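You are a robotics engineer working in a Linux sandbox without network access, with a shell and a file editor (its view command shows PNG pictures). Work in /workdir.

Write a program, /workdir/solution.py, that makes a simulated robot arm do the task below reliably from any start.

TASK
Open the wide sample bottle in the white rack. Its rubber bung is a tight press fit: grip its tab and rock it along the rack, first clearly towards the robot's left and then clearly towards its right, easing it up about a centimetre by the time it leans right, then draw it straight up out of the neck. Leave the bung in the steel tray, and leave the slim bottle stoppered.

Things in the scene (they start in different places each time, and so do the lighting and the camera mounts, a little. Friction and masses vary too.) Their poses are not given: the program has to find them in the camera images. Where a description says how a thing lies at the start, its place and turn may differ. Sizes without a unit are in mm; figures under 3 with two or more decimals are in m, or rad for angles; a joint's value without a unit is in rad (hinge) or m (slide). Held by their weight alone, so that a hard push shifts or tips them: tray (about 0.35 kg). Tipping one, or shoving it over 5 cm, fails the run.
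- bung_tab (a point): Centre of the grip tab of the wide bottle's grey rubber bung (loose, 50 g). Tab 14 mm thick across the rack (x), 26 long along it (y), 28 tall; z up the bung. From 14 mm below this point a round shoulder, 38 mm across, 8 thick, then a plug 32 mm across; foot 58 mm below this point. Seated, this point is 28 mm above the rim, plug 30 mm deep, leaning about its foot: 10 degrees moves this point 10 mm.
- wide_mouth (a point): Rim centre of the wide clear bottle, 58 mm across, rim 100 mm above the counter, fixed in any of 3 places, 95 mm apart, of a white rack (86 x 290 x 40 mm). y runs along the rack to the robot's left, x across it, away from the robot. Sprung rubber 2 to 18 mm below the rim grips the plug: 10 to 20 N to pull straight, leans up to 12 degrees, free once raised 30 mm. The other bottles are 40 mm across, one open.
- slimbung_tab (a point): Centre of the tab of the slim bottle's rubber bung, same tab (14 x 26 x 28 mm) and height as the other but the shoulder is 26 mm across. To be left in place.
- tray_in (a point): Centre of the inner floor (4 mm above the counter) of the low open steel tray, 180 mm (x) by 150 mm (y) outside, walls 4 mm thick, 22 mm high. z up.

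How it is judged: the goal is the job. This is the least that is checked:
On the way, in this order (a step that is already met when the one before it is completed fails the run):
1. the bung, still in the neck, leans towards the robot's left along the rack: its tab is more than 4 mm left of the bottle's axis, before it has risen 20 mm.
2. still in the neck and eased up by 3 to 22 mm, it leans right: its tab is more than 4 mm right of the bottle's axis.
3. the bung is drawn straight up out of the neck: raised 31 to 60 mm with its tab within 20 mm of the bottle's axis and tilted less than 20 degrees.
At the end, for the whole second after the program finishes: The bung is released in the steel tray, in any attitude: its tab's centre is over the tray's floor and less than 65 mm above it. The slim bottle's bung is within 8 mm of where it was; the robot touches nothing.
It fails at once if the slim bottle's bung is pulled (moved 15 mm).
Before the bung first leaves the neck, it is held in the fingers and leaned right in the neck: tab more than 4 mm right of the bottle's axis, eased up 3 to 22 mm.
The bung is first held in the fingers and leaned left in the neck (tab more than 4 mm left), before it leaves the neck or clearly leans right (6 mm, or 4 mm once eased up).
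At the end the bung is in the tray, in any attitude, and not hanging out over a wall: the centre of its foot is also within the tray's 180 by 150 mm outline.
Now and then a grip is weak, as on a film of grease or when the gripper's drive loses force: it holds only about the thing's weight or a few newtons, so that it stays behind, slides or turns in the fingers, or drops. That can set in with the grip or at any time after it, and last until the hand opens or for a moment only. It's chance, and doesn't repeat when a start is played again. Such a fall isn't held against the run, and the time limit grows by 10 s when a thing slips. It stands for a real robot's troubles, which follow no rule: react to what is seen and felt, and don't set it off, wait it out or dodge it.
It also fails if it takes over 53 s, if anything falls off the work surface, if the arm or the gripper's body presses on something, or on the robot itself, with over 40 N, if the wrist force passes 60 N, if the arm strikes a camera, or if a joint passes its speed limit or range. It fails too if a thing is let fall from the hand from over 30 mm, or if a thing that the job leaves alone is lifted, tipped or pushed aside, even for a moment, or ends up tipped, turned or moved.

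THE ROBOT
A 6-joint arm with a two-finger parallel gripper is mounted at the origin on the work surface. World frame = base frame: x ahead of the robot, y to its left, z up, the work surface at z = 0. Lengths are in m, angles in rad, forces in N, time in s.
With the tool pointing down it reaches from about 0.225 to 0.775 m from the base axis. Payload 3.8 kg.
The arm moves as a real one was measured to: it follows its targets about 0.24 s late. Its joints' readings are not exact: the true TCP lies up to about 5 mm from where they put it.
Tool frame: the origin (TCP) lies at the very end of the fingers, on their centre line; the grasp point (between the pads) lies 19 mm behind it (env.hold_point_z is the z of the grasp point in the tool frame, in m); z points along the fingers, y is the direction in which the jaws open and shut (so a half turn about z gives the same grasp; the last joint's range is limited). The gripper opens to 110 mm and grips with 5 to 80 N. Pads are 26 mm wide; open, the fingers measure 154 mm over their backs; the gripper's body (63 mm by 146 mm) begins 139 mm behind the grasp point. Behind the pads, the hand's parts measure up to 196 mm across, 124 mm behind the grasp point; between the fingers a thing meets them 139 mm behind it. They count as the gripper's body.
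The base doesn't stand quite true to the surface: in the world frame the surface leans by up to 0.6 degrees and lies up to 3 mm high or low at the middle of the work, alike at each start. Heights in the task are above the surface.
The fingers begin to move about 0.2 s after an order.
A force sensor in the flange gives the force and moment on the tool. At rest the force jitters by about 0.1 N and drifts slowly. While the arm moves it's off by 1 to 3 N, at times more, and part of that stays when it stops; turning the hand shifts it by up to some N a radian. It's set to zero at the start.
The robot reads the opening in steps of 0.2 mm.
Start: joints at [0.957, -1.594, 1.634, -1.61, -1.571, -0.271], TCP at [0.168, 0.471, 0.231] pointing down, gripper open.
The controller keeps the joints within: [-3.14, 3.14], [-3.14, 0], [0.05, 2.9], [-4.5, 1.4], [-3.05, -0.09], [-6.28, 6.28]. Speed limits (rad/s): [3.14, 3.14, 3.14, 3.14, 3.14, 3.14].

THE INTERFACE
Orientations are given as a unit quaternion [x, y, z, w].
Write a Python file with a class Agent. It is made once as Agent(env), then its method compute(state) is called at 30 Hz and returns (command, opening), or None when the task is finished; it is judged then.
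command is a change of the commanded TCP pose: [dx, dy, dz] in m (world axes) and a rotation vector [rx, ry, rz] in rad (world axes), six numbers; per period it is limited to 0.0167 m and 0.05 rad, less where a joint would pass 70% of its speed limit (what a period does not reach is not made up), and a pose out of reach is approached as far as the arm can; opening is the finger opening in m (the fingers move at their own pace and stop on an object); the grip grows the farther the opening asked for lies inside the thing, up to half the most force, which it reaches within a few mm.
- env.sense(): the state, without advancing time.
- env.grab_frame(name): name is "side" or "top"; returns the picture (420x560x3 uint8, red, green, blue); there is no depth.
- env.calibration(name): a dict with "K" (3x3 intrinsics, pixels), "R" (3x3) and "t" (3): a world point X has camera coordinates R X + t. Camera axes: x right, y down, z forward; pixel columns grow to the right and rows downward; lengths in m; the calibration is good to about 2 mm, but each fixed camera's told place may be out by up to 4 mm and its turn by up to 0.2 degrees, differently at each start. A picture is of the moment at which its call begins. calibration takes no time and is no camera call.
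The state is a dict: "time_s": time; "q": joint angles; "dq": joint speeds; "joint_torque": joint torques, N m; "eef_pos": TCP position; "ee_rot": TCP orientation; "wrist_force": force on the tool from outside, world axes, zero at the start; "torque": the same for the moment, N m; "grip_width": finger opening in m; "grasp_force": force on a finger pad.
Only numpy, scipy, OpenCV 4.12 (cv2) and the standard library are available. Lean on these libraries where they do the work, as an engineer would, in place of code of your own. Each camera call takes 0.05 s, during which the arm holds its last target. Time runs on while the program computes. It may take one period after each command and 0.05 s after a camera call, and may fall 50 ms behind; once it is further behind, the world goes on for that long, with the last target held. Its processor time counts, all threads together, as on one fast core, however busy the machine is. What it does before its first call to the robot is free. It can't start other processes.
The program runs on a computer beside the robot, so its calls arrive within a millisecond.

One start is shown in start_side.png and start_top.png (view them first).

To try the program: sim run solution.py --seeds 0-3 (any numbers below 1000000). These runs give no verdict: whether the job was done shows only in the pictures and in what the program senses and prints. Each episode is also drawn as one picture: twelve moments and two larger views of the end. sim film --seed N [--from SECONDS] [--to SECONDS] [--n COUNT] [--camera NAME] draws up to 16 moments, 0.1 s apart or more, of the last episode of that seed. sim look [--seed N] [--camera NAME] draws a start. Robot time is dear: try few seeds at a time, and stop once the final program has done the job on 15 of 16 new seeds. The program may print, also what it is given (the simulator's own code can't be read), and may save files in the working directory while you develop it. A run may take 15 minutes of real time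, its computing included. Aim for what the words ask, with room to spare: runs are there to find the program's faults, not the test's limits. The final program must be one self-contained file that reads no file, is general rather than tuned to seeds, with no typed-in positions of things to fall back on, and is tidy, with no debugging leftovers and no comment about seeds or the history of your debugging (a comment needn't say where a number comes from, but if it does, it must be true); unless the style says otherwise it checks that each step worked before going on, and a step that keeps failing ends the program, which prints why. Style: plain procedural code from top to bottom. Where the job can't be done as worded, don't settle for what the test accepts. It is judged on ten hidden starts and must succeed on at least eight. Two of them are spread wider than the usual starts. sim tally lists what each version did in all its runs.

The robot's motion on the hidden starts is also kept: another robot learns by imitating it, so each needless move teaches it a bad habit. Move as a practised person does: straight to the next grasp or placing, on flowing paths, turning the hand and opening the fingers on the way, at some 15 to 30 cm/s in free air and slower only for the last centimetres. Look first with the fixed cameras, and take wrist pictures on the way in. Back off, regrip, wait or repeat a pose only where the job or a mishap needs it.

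View /workdir/start_side.png

View /workdir/start_top.png

```bash
cd /workdir; ls -la; sim --help; sim run --help; sim look --help; nproc; python3 -V
```

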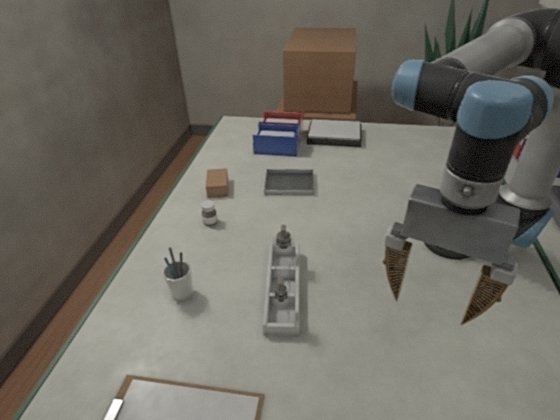

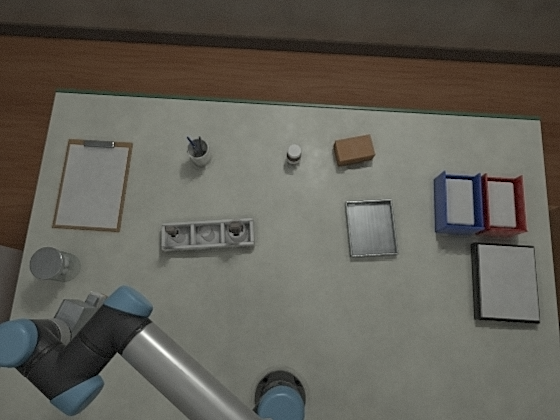

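```text
total 608
drwxr-xr-x  3 agent agent   4096 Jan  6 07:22 .
drwxr-xr-x 23 root  root    4096 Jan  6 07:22 ..
drwxr-xr-x  2 agent agent   4096 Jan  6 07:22 pics
-rw-r--r--  1 agent agent 298981 Jan  1  1970 start_side.png
-rw-r--r--  1 agent agent 307340 Jan  1  1970 start_top.png
usage: sim [-h] {run,look,film,tally} ...

positional arguments:
  {run,look,film,tally}

options:
  -h, --help            show this help message and exit
usage: sim run [-h] [--seeds SEEDS] [--film] program

positional arguments:
  program

options:
  -h, --help     show this help message and exit
  --seeds SEEDS
  --film
usage: sim look [-h] [--seed SEED] [--camera CAMERA]

options:
  -h, --help       show this help message and exit
  --seed SEED
  --camera CAMERA
4
Python 3.13.15
```

```bash
cd /workdir; mkdir -p data; cat > cap.py <<'E'
import numpy as np, cv2, pickle, os, time
class Agent:
    def __init__(s, env):
        s.env=env
    def compute(s, st):
        e=s.env
        d={n:[e.grab_frame(n) for _ in range(4)] for n in('side','top')}
        d['cal']={n:e.calibration(n) for n in('side','top')}
        d['st']=st
        k=len(os.listdir('/workdir/data'))
        import hashlib
        h=hashlib.md5(d['top'][0].tobytes()).hexdigest()[:6]
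        pickle.dump(d,open('/workdir/data/%s.pkl'%h,'wb'))
        print(h, d['cal'], st, e.hold_point_z, [a for a in dir(e) if a[0]!='_'])
        return None
E
sim run cap.py --seeds 0-3; ls data pics; sim look --seed 1; sim film --help
```

```text
seed 0: ran (1.7 s)
  peaks (forces smoothed over 0.04 s; joint_speed as a share of its limit): {'wrist_N': 0.03, 'joint_speed': 0.0}
  printed:
    9a8d32 {'side': {'K': array([[390.81979296,   0.        , 282.01931384],
           [  0.        , 390.81979296, 214.38464601],
           [  0.        ,   0.        ,   1.        ]]), 'R': array([[-0.97717361, -0.21162916,  0.01856968],
           [-0.14045768,  0.5780126 , -0.80384891],
           [ 0.15938436, -0.7881082 , -0.5945436 ]]), 't': array([0.52371683, 0.12937097, 1.15504607])}, 'top': {'K': array([[420.56873583,   0.        , 273.19351472],
           [  0.        , 420.56873583, 211.77645317],
           [  0.        ,   0.        ,   1.        ]]), 'R': array([[-0.02173811, -0.99976262,  0.00146957],
           [-0.9757663 ,  0.02089618, -0.21781522],
           [ 0.2177328 , -0.00616885, -0.97598892]]), 't': array([0.05367224, 0.53430607, 1.22588661])}} {'time_s': 0.0, 'q': array([ 0.9567  , -1.594296,  1.6338  , -1.610304, -1.5708  , -0.271308]), 'dq': array([ 0.0001996 , -0.0001816 , -0.00094514, -0.00063592, -0.00057569,
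            0.00014052]), 'joint_torque': array([-7.98032331e-02, -2.30272159e+01, -2.46019530e+01, -2.84638095e+00,
            2.31453927e-03,  2.52811084e-03]), 'eef_pos': array([0.168054  , 0.47091088, 0.23110148]), 'ee_rot': array([-5.76144730e-01,  8.17347692e-01, -1.11265903e-06,  2.34695712e-06]), 'wrist_force': array([0., 0., 0.]), 'torque': array([-6.36332366e-05, -8.95339968e-04,  5.41600458e-04]), 'grasp_force': 0.0, 'grip_width': 0.110538} -0.0189 ['MotionError', 'calibration', 'grab_frame', 'hold_point_z', 'sense']
seed 1: ran (1.7 s)
  peaks (forces smoothed over 0.04 s; joint_speed as a share of its limit): {'wrist_N': 0.03, 'joint_speed': 0.0}
  printed:
    972092 {'side': {'K': array([[390.81979296,   0.        , 282.01931384],
           [  0.        , 390.81979296, 214.38464601],
           [  0.        ,   0.        ,   1.        ]]), 'R': array([[-0.98283944, -0.18386782, -0.01480775],
           [-0.0989261 ,  0.59314248, -0.79899663],
           [ 0.15569287, -0.78382053, -0.60115315]]), 't': array([0.5276531 , 0.10011211, 1.17839364])}, 'top': {'K': array([[420.56873583,   0.        , 273.19351472],
           [  0.        , 420.56873583, 211.77645317],
           [  0.        ,   0.        ,   1.        ]]), 'R': array([[-0.03793541, -0.99927333, -0.00370388],
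           [-0.97396187,  0.03780307, -0.22353792],
           [ 0.2235155 , -0.00487256, -0.9746882 ]]), 't': array([0.07363914, 0.52992005, 1.2489486 ])}} {'time_s': 0.0, 'q': array([ 0.9567  , -1.594296,  1.6338  , -1.610304, -1.5708  , -0.271296]), 'dq': array([-0.00035558,  0.00020976, -0.00082673, -0.0003352 ,  0.0009692 ,
            0.00084102]), 'joint_torque': array([-7.84702396e-02, -2.30352765e+01, -2.45989107e+01, -2.84546808e+00,
            9.10717714e-03,  5.79358019e-03]), 'eef_pos': array([0.168054  , 0.47091088, 0.23110148]), 'ee_rot': array([-5.76139826e-01,  8.17351149e-01, -1.11264495e-06,  2.34696380e-06]), 'wrist_force': array([0., 0., 0.]), 'torque': array([0.0103775 , 0.00691793, 0.00391036]), 'grasp_force': 0.0, 'grip_width': 0.110538} -0.0189 ['MotionError', 'calibration', 'grab_frame', 'hold_point_z', 'sense']
seed 2: ran (1.7 s)
  peaks (forces smoothed over 0.04 s; joint_speed as a share of its limit): {'wrist_N': 0.03, 'joint_speed': 0.0}
  printed:
    4c31a5 {'side': {'K': array([[390.81979296,   0.        , 282.01931384],
           [  0.        , 390.81979296, 214.38464601],
           [  0.        ,   0.        ,   1.        ]]), 'R': array([[-0.97693192, -0.21338585,  0.00839696],
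           [-0.13539714,  0.58851531, -0.79706797],
           [ 0.16514129, -0.77981806, -0.60383122]]), 't': array([0.53238507, 0.13142958, 1.18867723])}, 'top': {'K': array([[420.56873583,   0.        , 273.19351472],
           [  0.        , 420.56873583, 211.77645317],
           [  0.        ,   0.        ,   1.        ]]), 'R': array([[-0.09181962, -0.99575046,  0.00708387],
           [-0.97136958,  0.08800153, -0.22067367],
           [ 0.21911252, -0.02714323, -0.97532197]]), 't': array([0.09015065, 0.5312019 , 1.25500745])}} {'time_s': 0.0, 'q': array([ 0.9567  , -1.594296,  1.6338  , -1.610304, -1.5708  , -0.271296]), 'dq': array([-4.55696721e-04, -2.91489495e-04,  3.69368336e-04, -1.21250692e-05,
            5.80188649e-04, -4.49811140e-04]), 'joint_torque': array([-7.97811506e-02, -2.30406949e+01, -2.46021932e+01, -2.84650349e+00,
            2.87230597e-03, -4.35855632e-03]), 'eef_pos': array([0.168054  , 0.47091088, 0.23110148]), 'ee_rot': array([-5.76139826e-01,  8.17351149e-01, -1.11264495e-06,  2.34696380e-06]), 'wrist_force': array([0., 0., 0.]), 'torque': array([-0.00015931,  0.00150762,  0.00113689]), 'grasp_force': 0.0, 'grip_width': 0.110538} -0.0189 ['MotionError', 'calibration', 'grab_frame', 'hold_point_z', 'sense']
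seed 3: ran (1.7 s)
  peaks (forces smoothed over 0.04 s; joint_speed as a share of its limit): {'wrist_N': 0.03, 'joint_speed': 0.0}
  printed:
    293b8e {'side': {'K': array([[390.81979296,   0.        , 282.01931384],
           [  0.        , 390.81979296, 214.38464601],
           [  0.        ,   0.        ,   1.        ]]), 'R': array([[-0.97854488, -0.2056911 ,  0.01187813],
           [-0.12740735,  0.55880001, -0.81945708],
           [ 0.16191753, -0.8033889 , -0.57301745]]), 't': array([0.50834107, 0.14015349, 1.17259489])}, 'top': {'K': array([[420.56873583,   0.        , 273.19351472],
           [  0.        , 420.56873583, 211.77645317],
           [  0.        ,   0.        ,   1.        ]]), 'R': array([[ 0.02289678, -0.99973511, -0.00233595],
           [-0.9809041 , -0.02201398, -0.19324218],
           [ 0.19313957,  0.00671596, -0.98114831]]), 't': array([0.05803747, 0.51879817, 1.26316905])}} {'time_s': 0.0, 'q': array([ 0.9567  , -1.594296,  1.6338  , -1.610304, -1.5708  , -0.271296]), 'dq': array([-5.87911096e-04,  4.69363632e-04, -5.33056681e-05,  1.47687094e-04,
           -6.48721264e-05, -2.61277776e-04]), 'joint_torque': array([-8.49259628e-02, -2.30497984e+01, -2.46035781e+01, -2.83960719e+00,
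            5.77299687e-03, -8.12194196e-04]), 'eef_pos': array([0.168054  , 0.47091088, 0.23110148]), 'ee_rot': array([-5.76139826e-01,  8.17351149e-01, -1.11264495e-06,  2.34696380e-06]), 'wrist_force': array([0., 0., 0.]), 'torque': array([-0.00816963,  0.00127959,  0.00622791]), 'grasp_force': 0.0, 'grip_width': 0.110538} -0.0189 ['MotionError', 'calibration', 'grab_frame', 'hold_point_z', 'sense']
4 run
data:
293b8e.pkl
4c31a5.pkl
972092.pkl
9a8d32.pkl

pics:
picture: /workdir/pics/look_1.png
usage: sim film [-h] [--seed SEED] [--from START] [--to STOP] [--n N]
                [--camera CAMERA]

options:
  -h, --help       show this help message and exit
  --seed SEED
  --from START
  --to STOP
  --n N
  --camera CAMERA
```

```bash
cd /workdir; sed -i "s/print(h.*/print(h)/" cap.py; sim run cap.py --seeds 4-15 | grep -A1 printed | grep -v printed | tr -d '\n-'; cat > v.py <<'E'
import pickle,glob,os,cv2,numpy as np
fs=sorted(glob.glob('data/*.pkl'),key=os.path.getmtime)
D=[pickle.load(open(f,'rb')) for f in fs]
if __name__=='__main__':
  for n in('top','side'):
    ims=[d[n][0][:,:,::-1] for d in D]
    cv2.imwrite('pics/all_%s.png'%n,np.vstack([np.hstack(ims[i*4:i*4+4]) for i in range(4)]))
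  for d in D[:4]:
    print([np.round(-c['R'].T@c['t'],3) for c in d['cal'].values()], np.std(d['top'][0].astype(float)-d['top'][1]))
E
python3 v.py
```

View /workdir/pics/all_top.png

View /workdir/pics/all_side.png

```text
    95dd76    ddda66    58dde3    b3ab10    c605e9    9302f2    5b8727    c02def    6f5235    ce9185    c75338    74ac20[array([0.325, 0.968, 0.781]), array([0.264, 0.061, 1.34 ])] 3.3043511894789996
[array([0.346, 0.946, 0.781]), array([0.256, 0.05 , 1.313])] 3.3523177266936584
[array([0.345, 0.961, 0.796]), array([0.24 , 0.06 , 1.336])] 3.268948174009169
[array([0.342, 0.963, 0.818]), array([0.249, 0.077, 1.341])] 3.58210643425929
```

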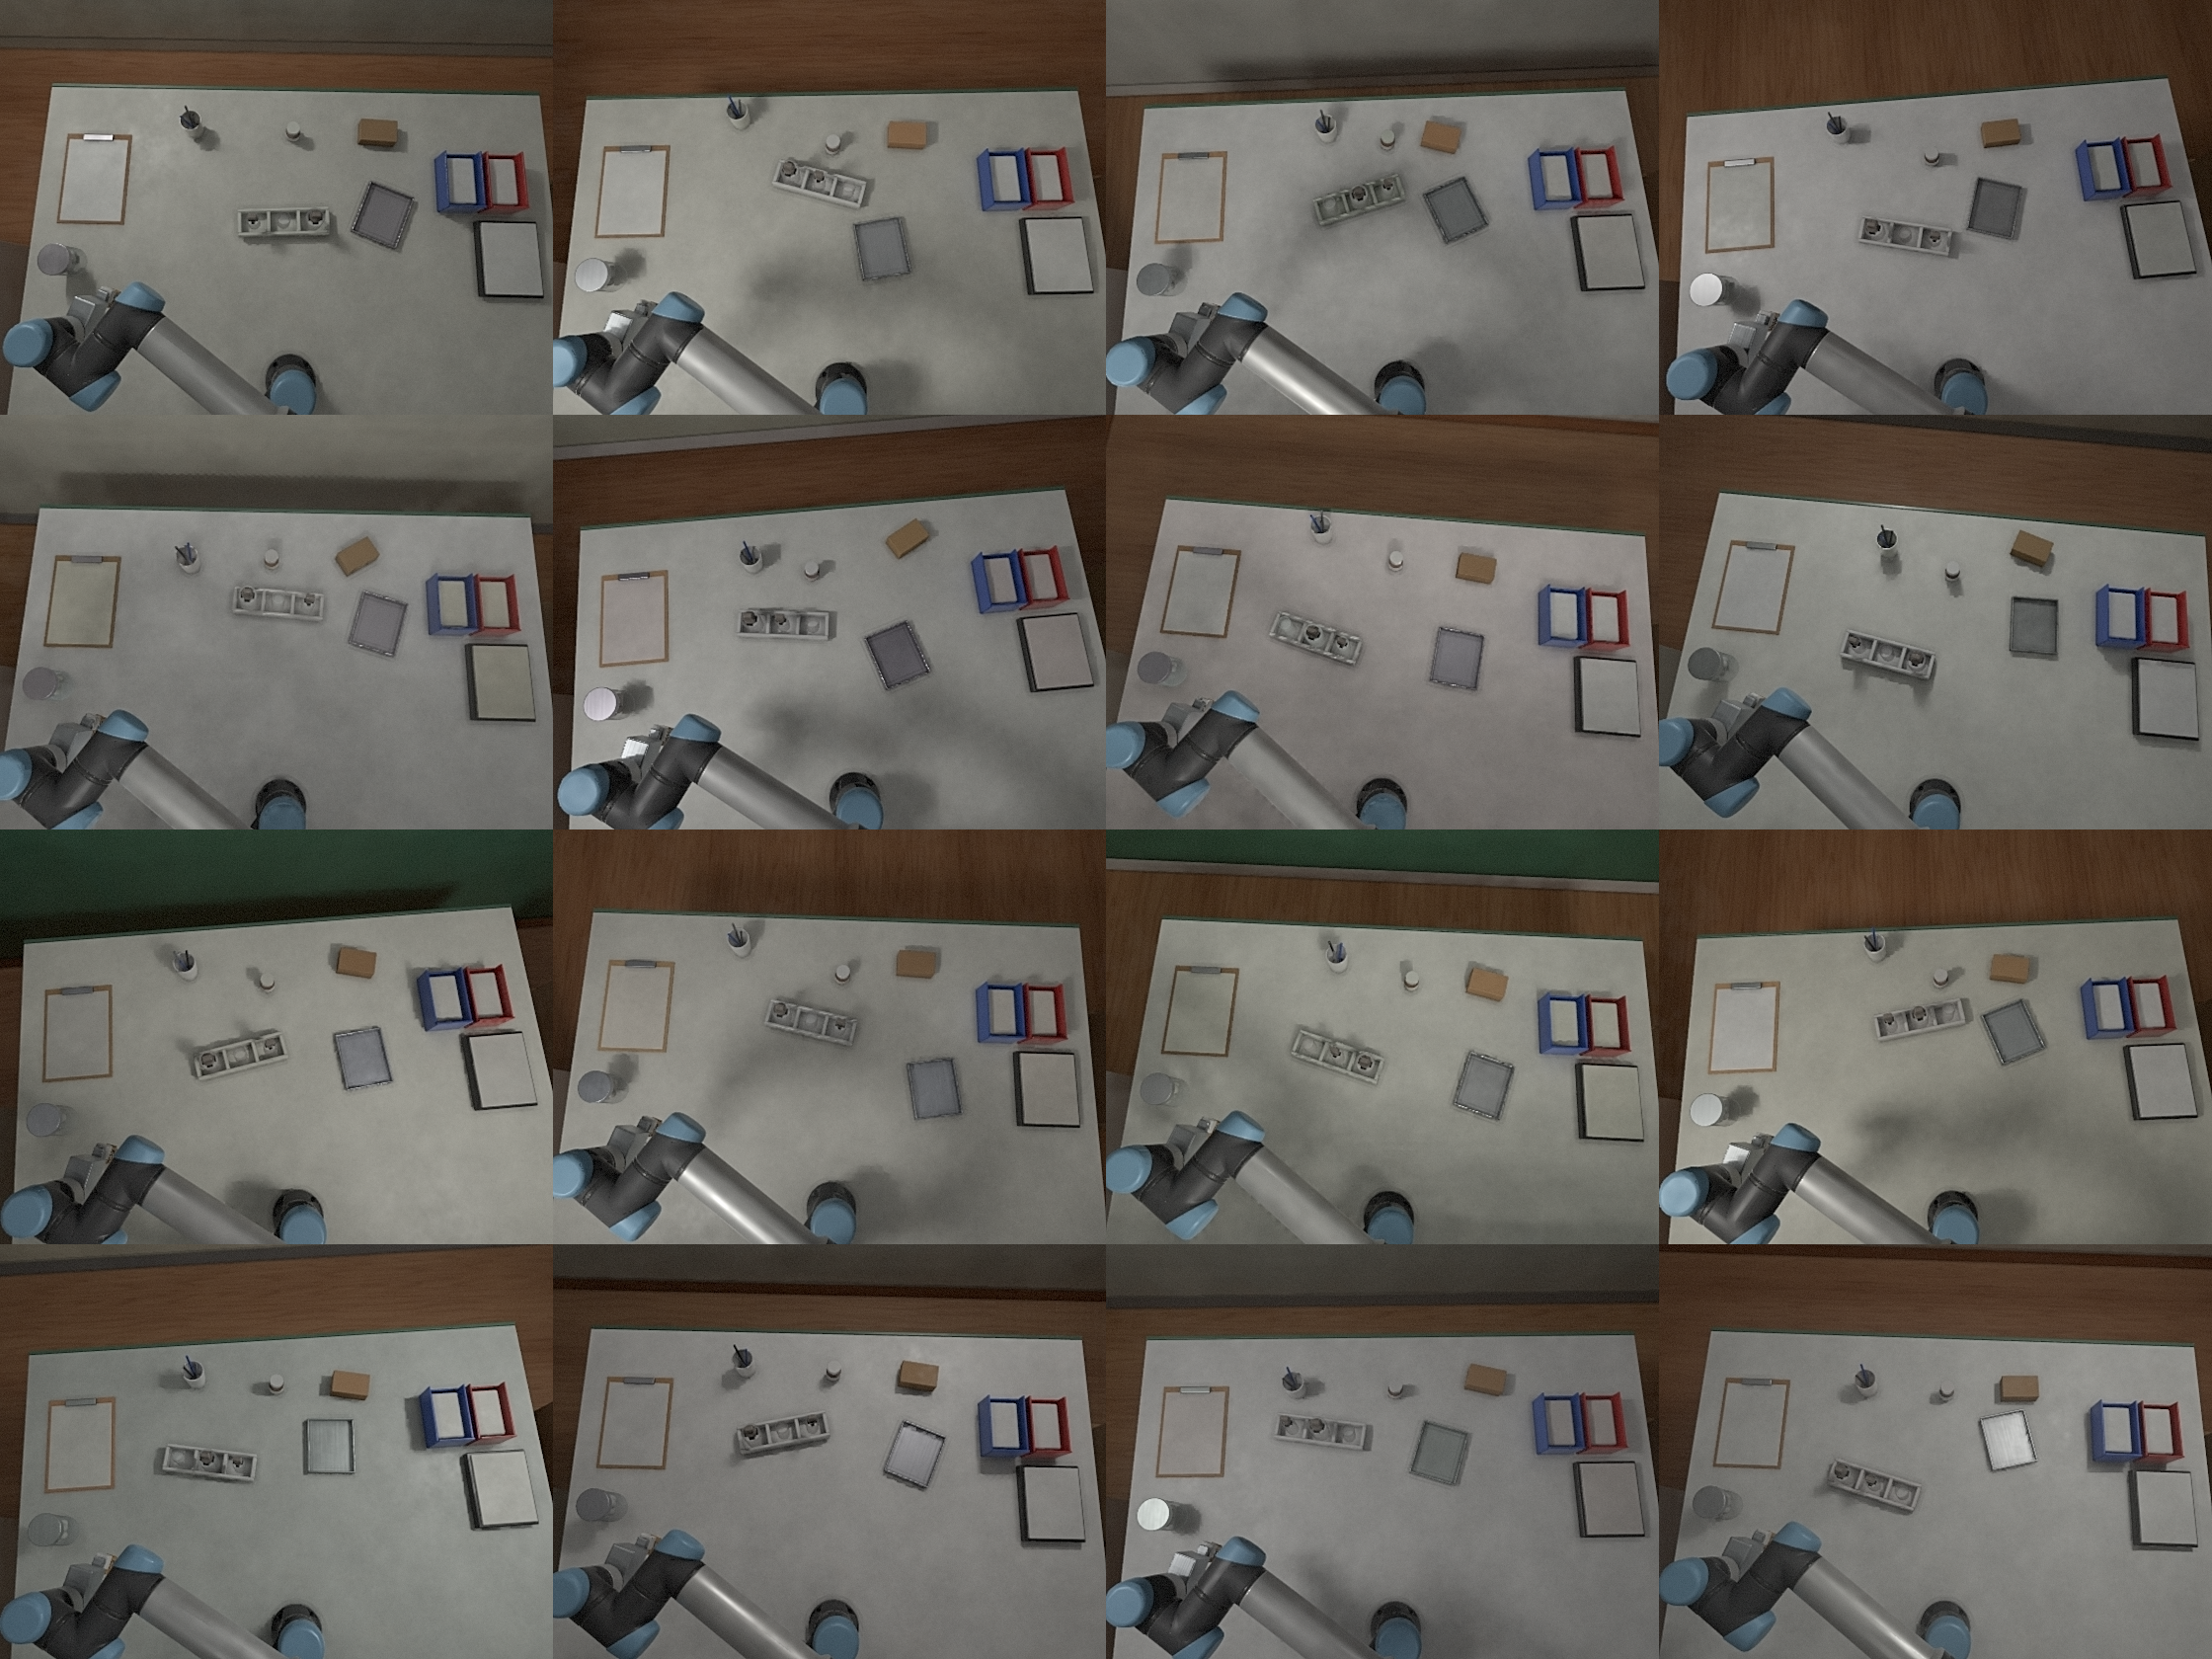

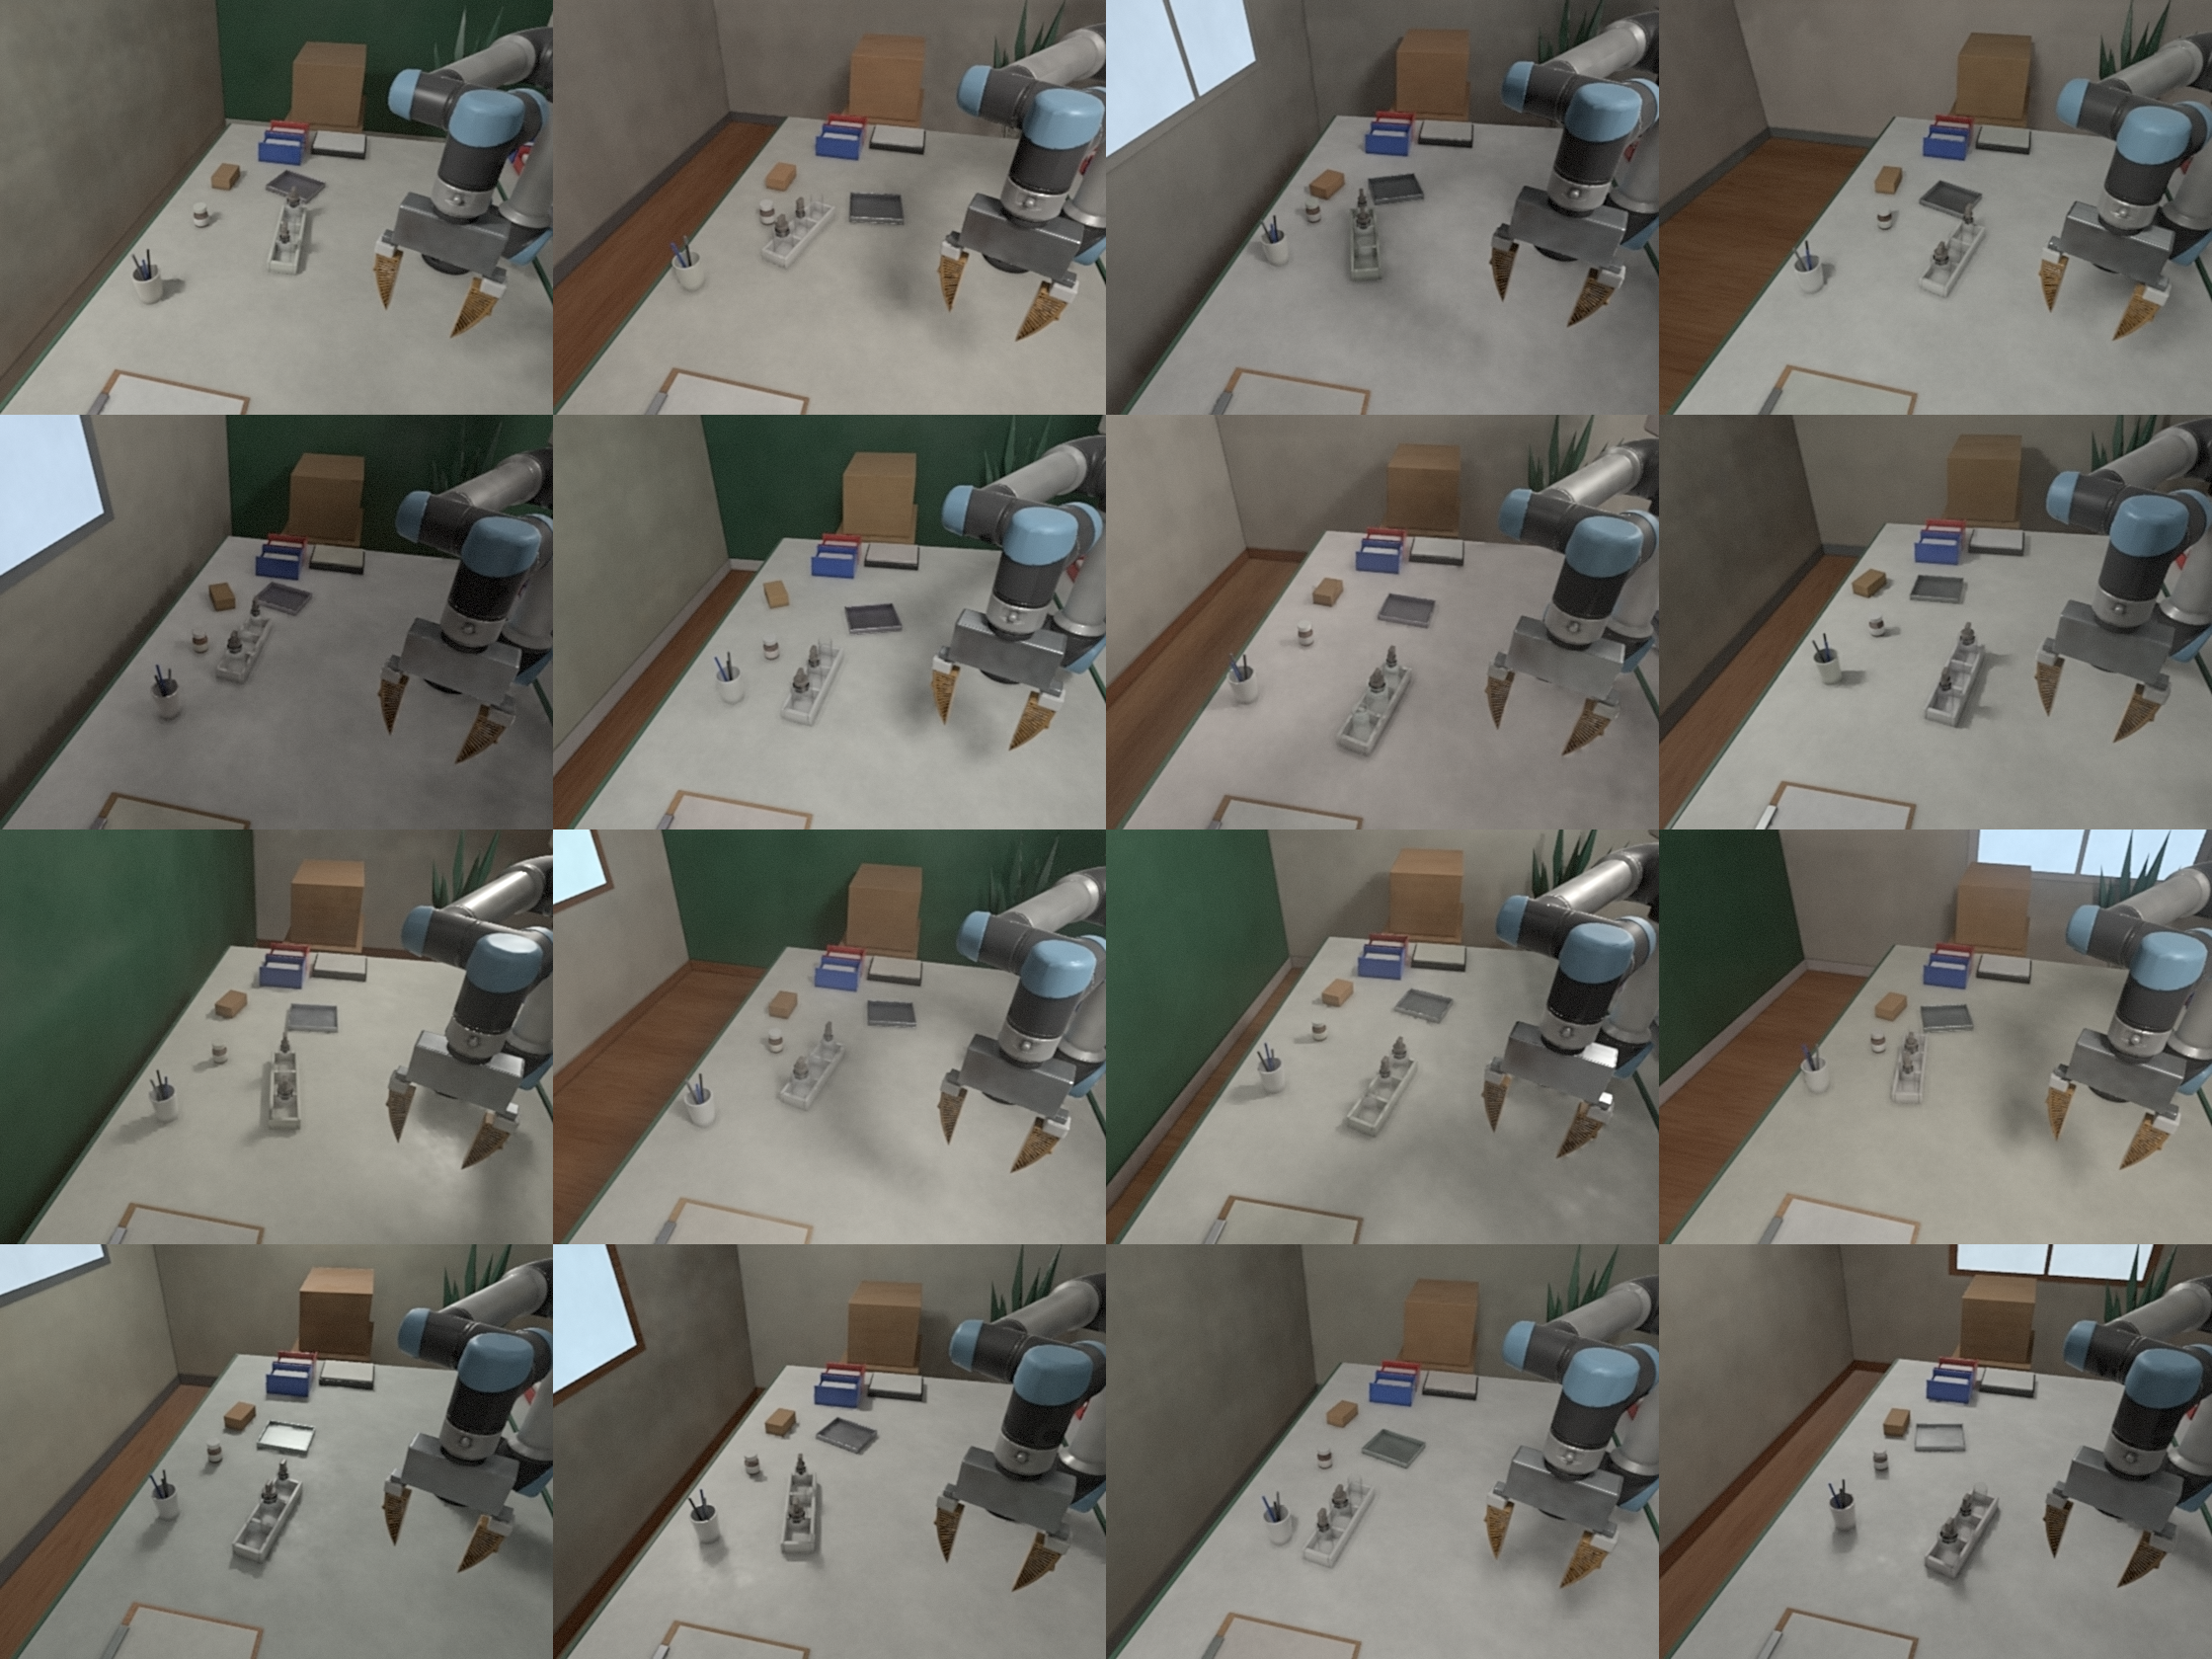

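```bash
cd /workdir; cat > z.py <<'E'
from v import *
C={'top':[(287,224),(272,186),(255,200),(252,238),(282,190),(235,212),(215,226),(232,242),(243,228),(260,194),(235,229),(265,191),(212,221),(232,192),(219,188),(218,243)],
'side':[(292,235),(247,230),(262,238),(298,255),(248,228),(262,265),(275,280),(298,258),(287,250),(263,238),(280,255),(255,235),(272,265),(250,262),(235,280),(305,285)]}
for n in C:
  ims=[]
  for d,(u,v) in list(zip(D,C[n]))[:12]:
    im=np.mean(d[n],0)[v-(40 if n=='top' else 60):v+(40 if n=='top' else 60),u-60:u+60,::-1] if n=='top' else np.mean(d[n],0)[v-60:v+60,u-45:u+45,::-1]
    ims.append(cv2.resize(np.clip(im*1.4,0,255).astype('uint8'),None,fx=5,fy=5,interpolation=cv2.INTER_CUBIC))
  k=3 if n=='top' else 4
  cv2.imwrite('pics/z_%s.png'%n,np.vstack([np.hstack(ims[i*k:i*k+k]) for i in range(12//k)]))
E
python3 z.py
```

View /workdir/pics/z_top.png

View /workdir/pics/z_side.png

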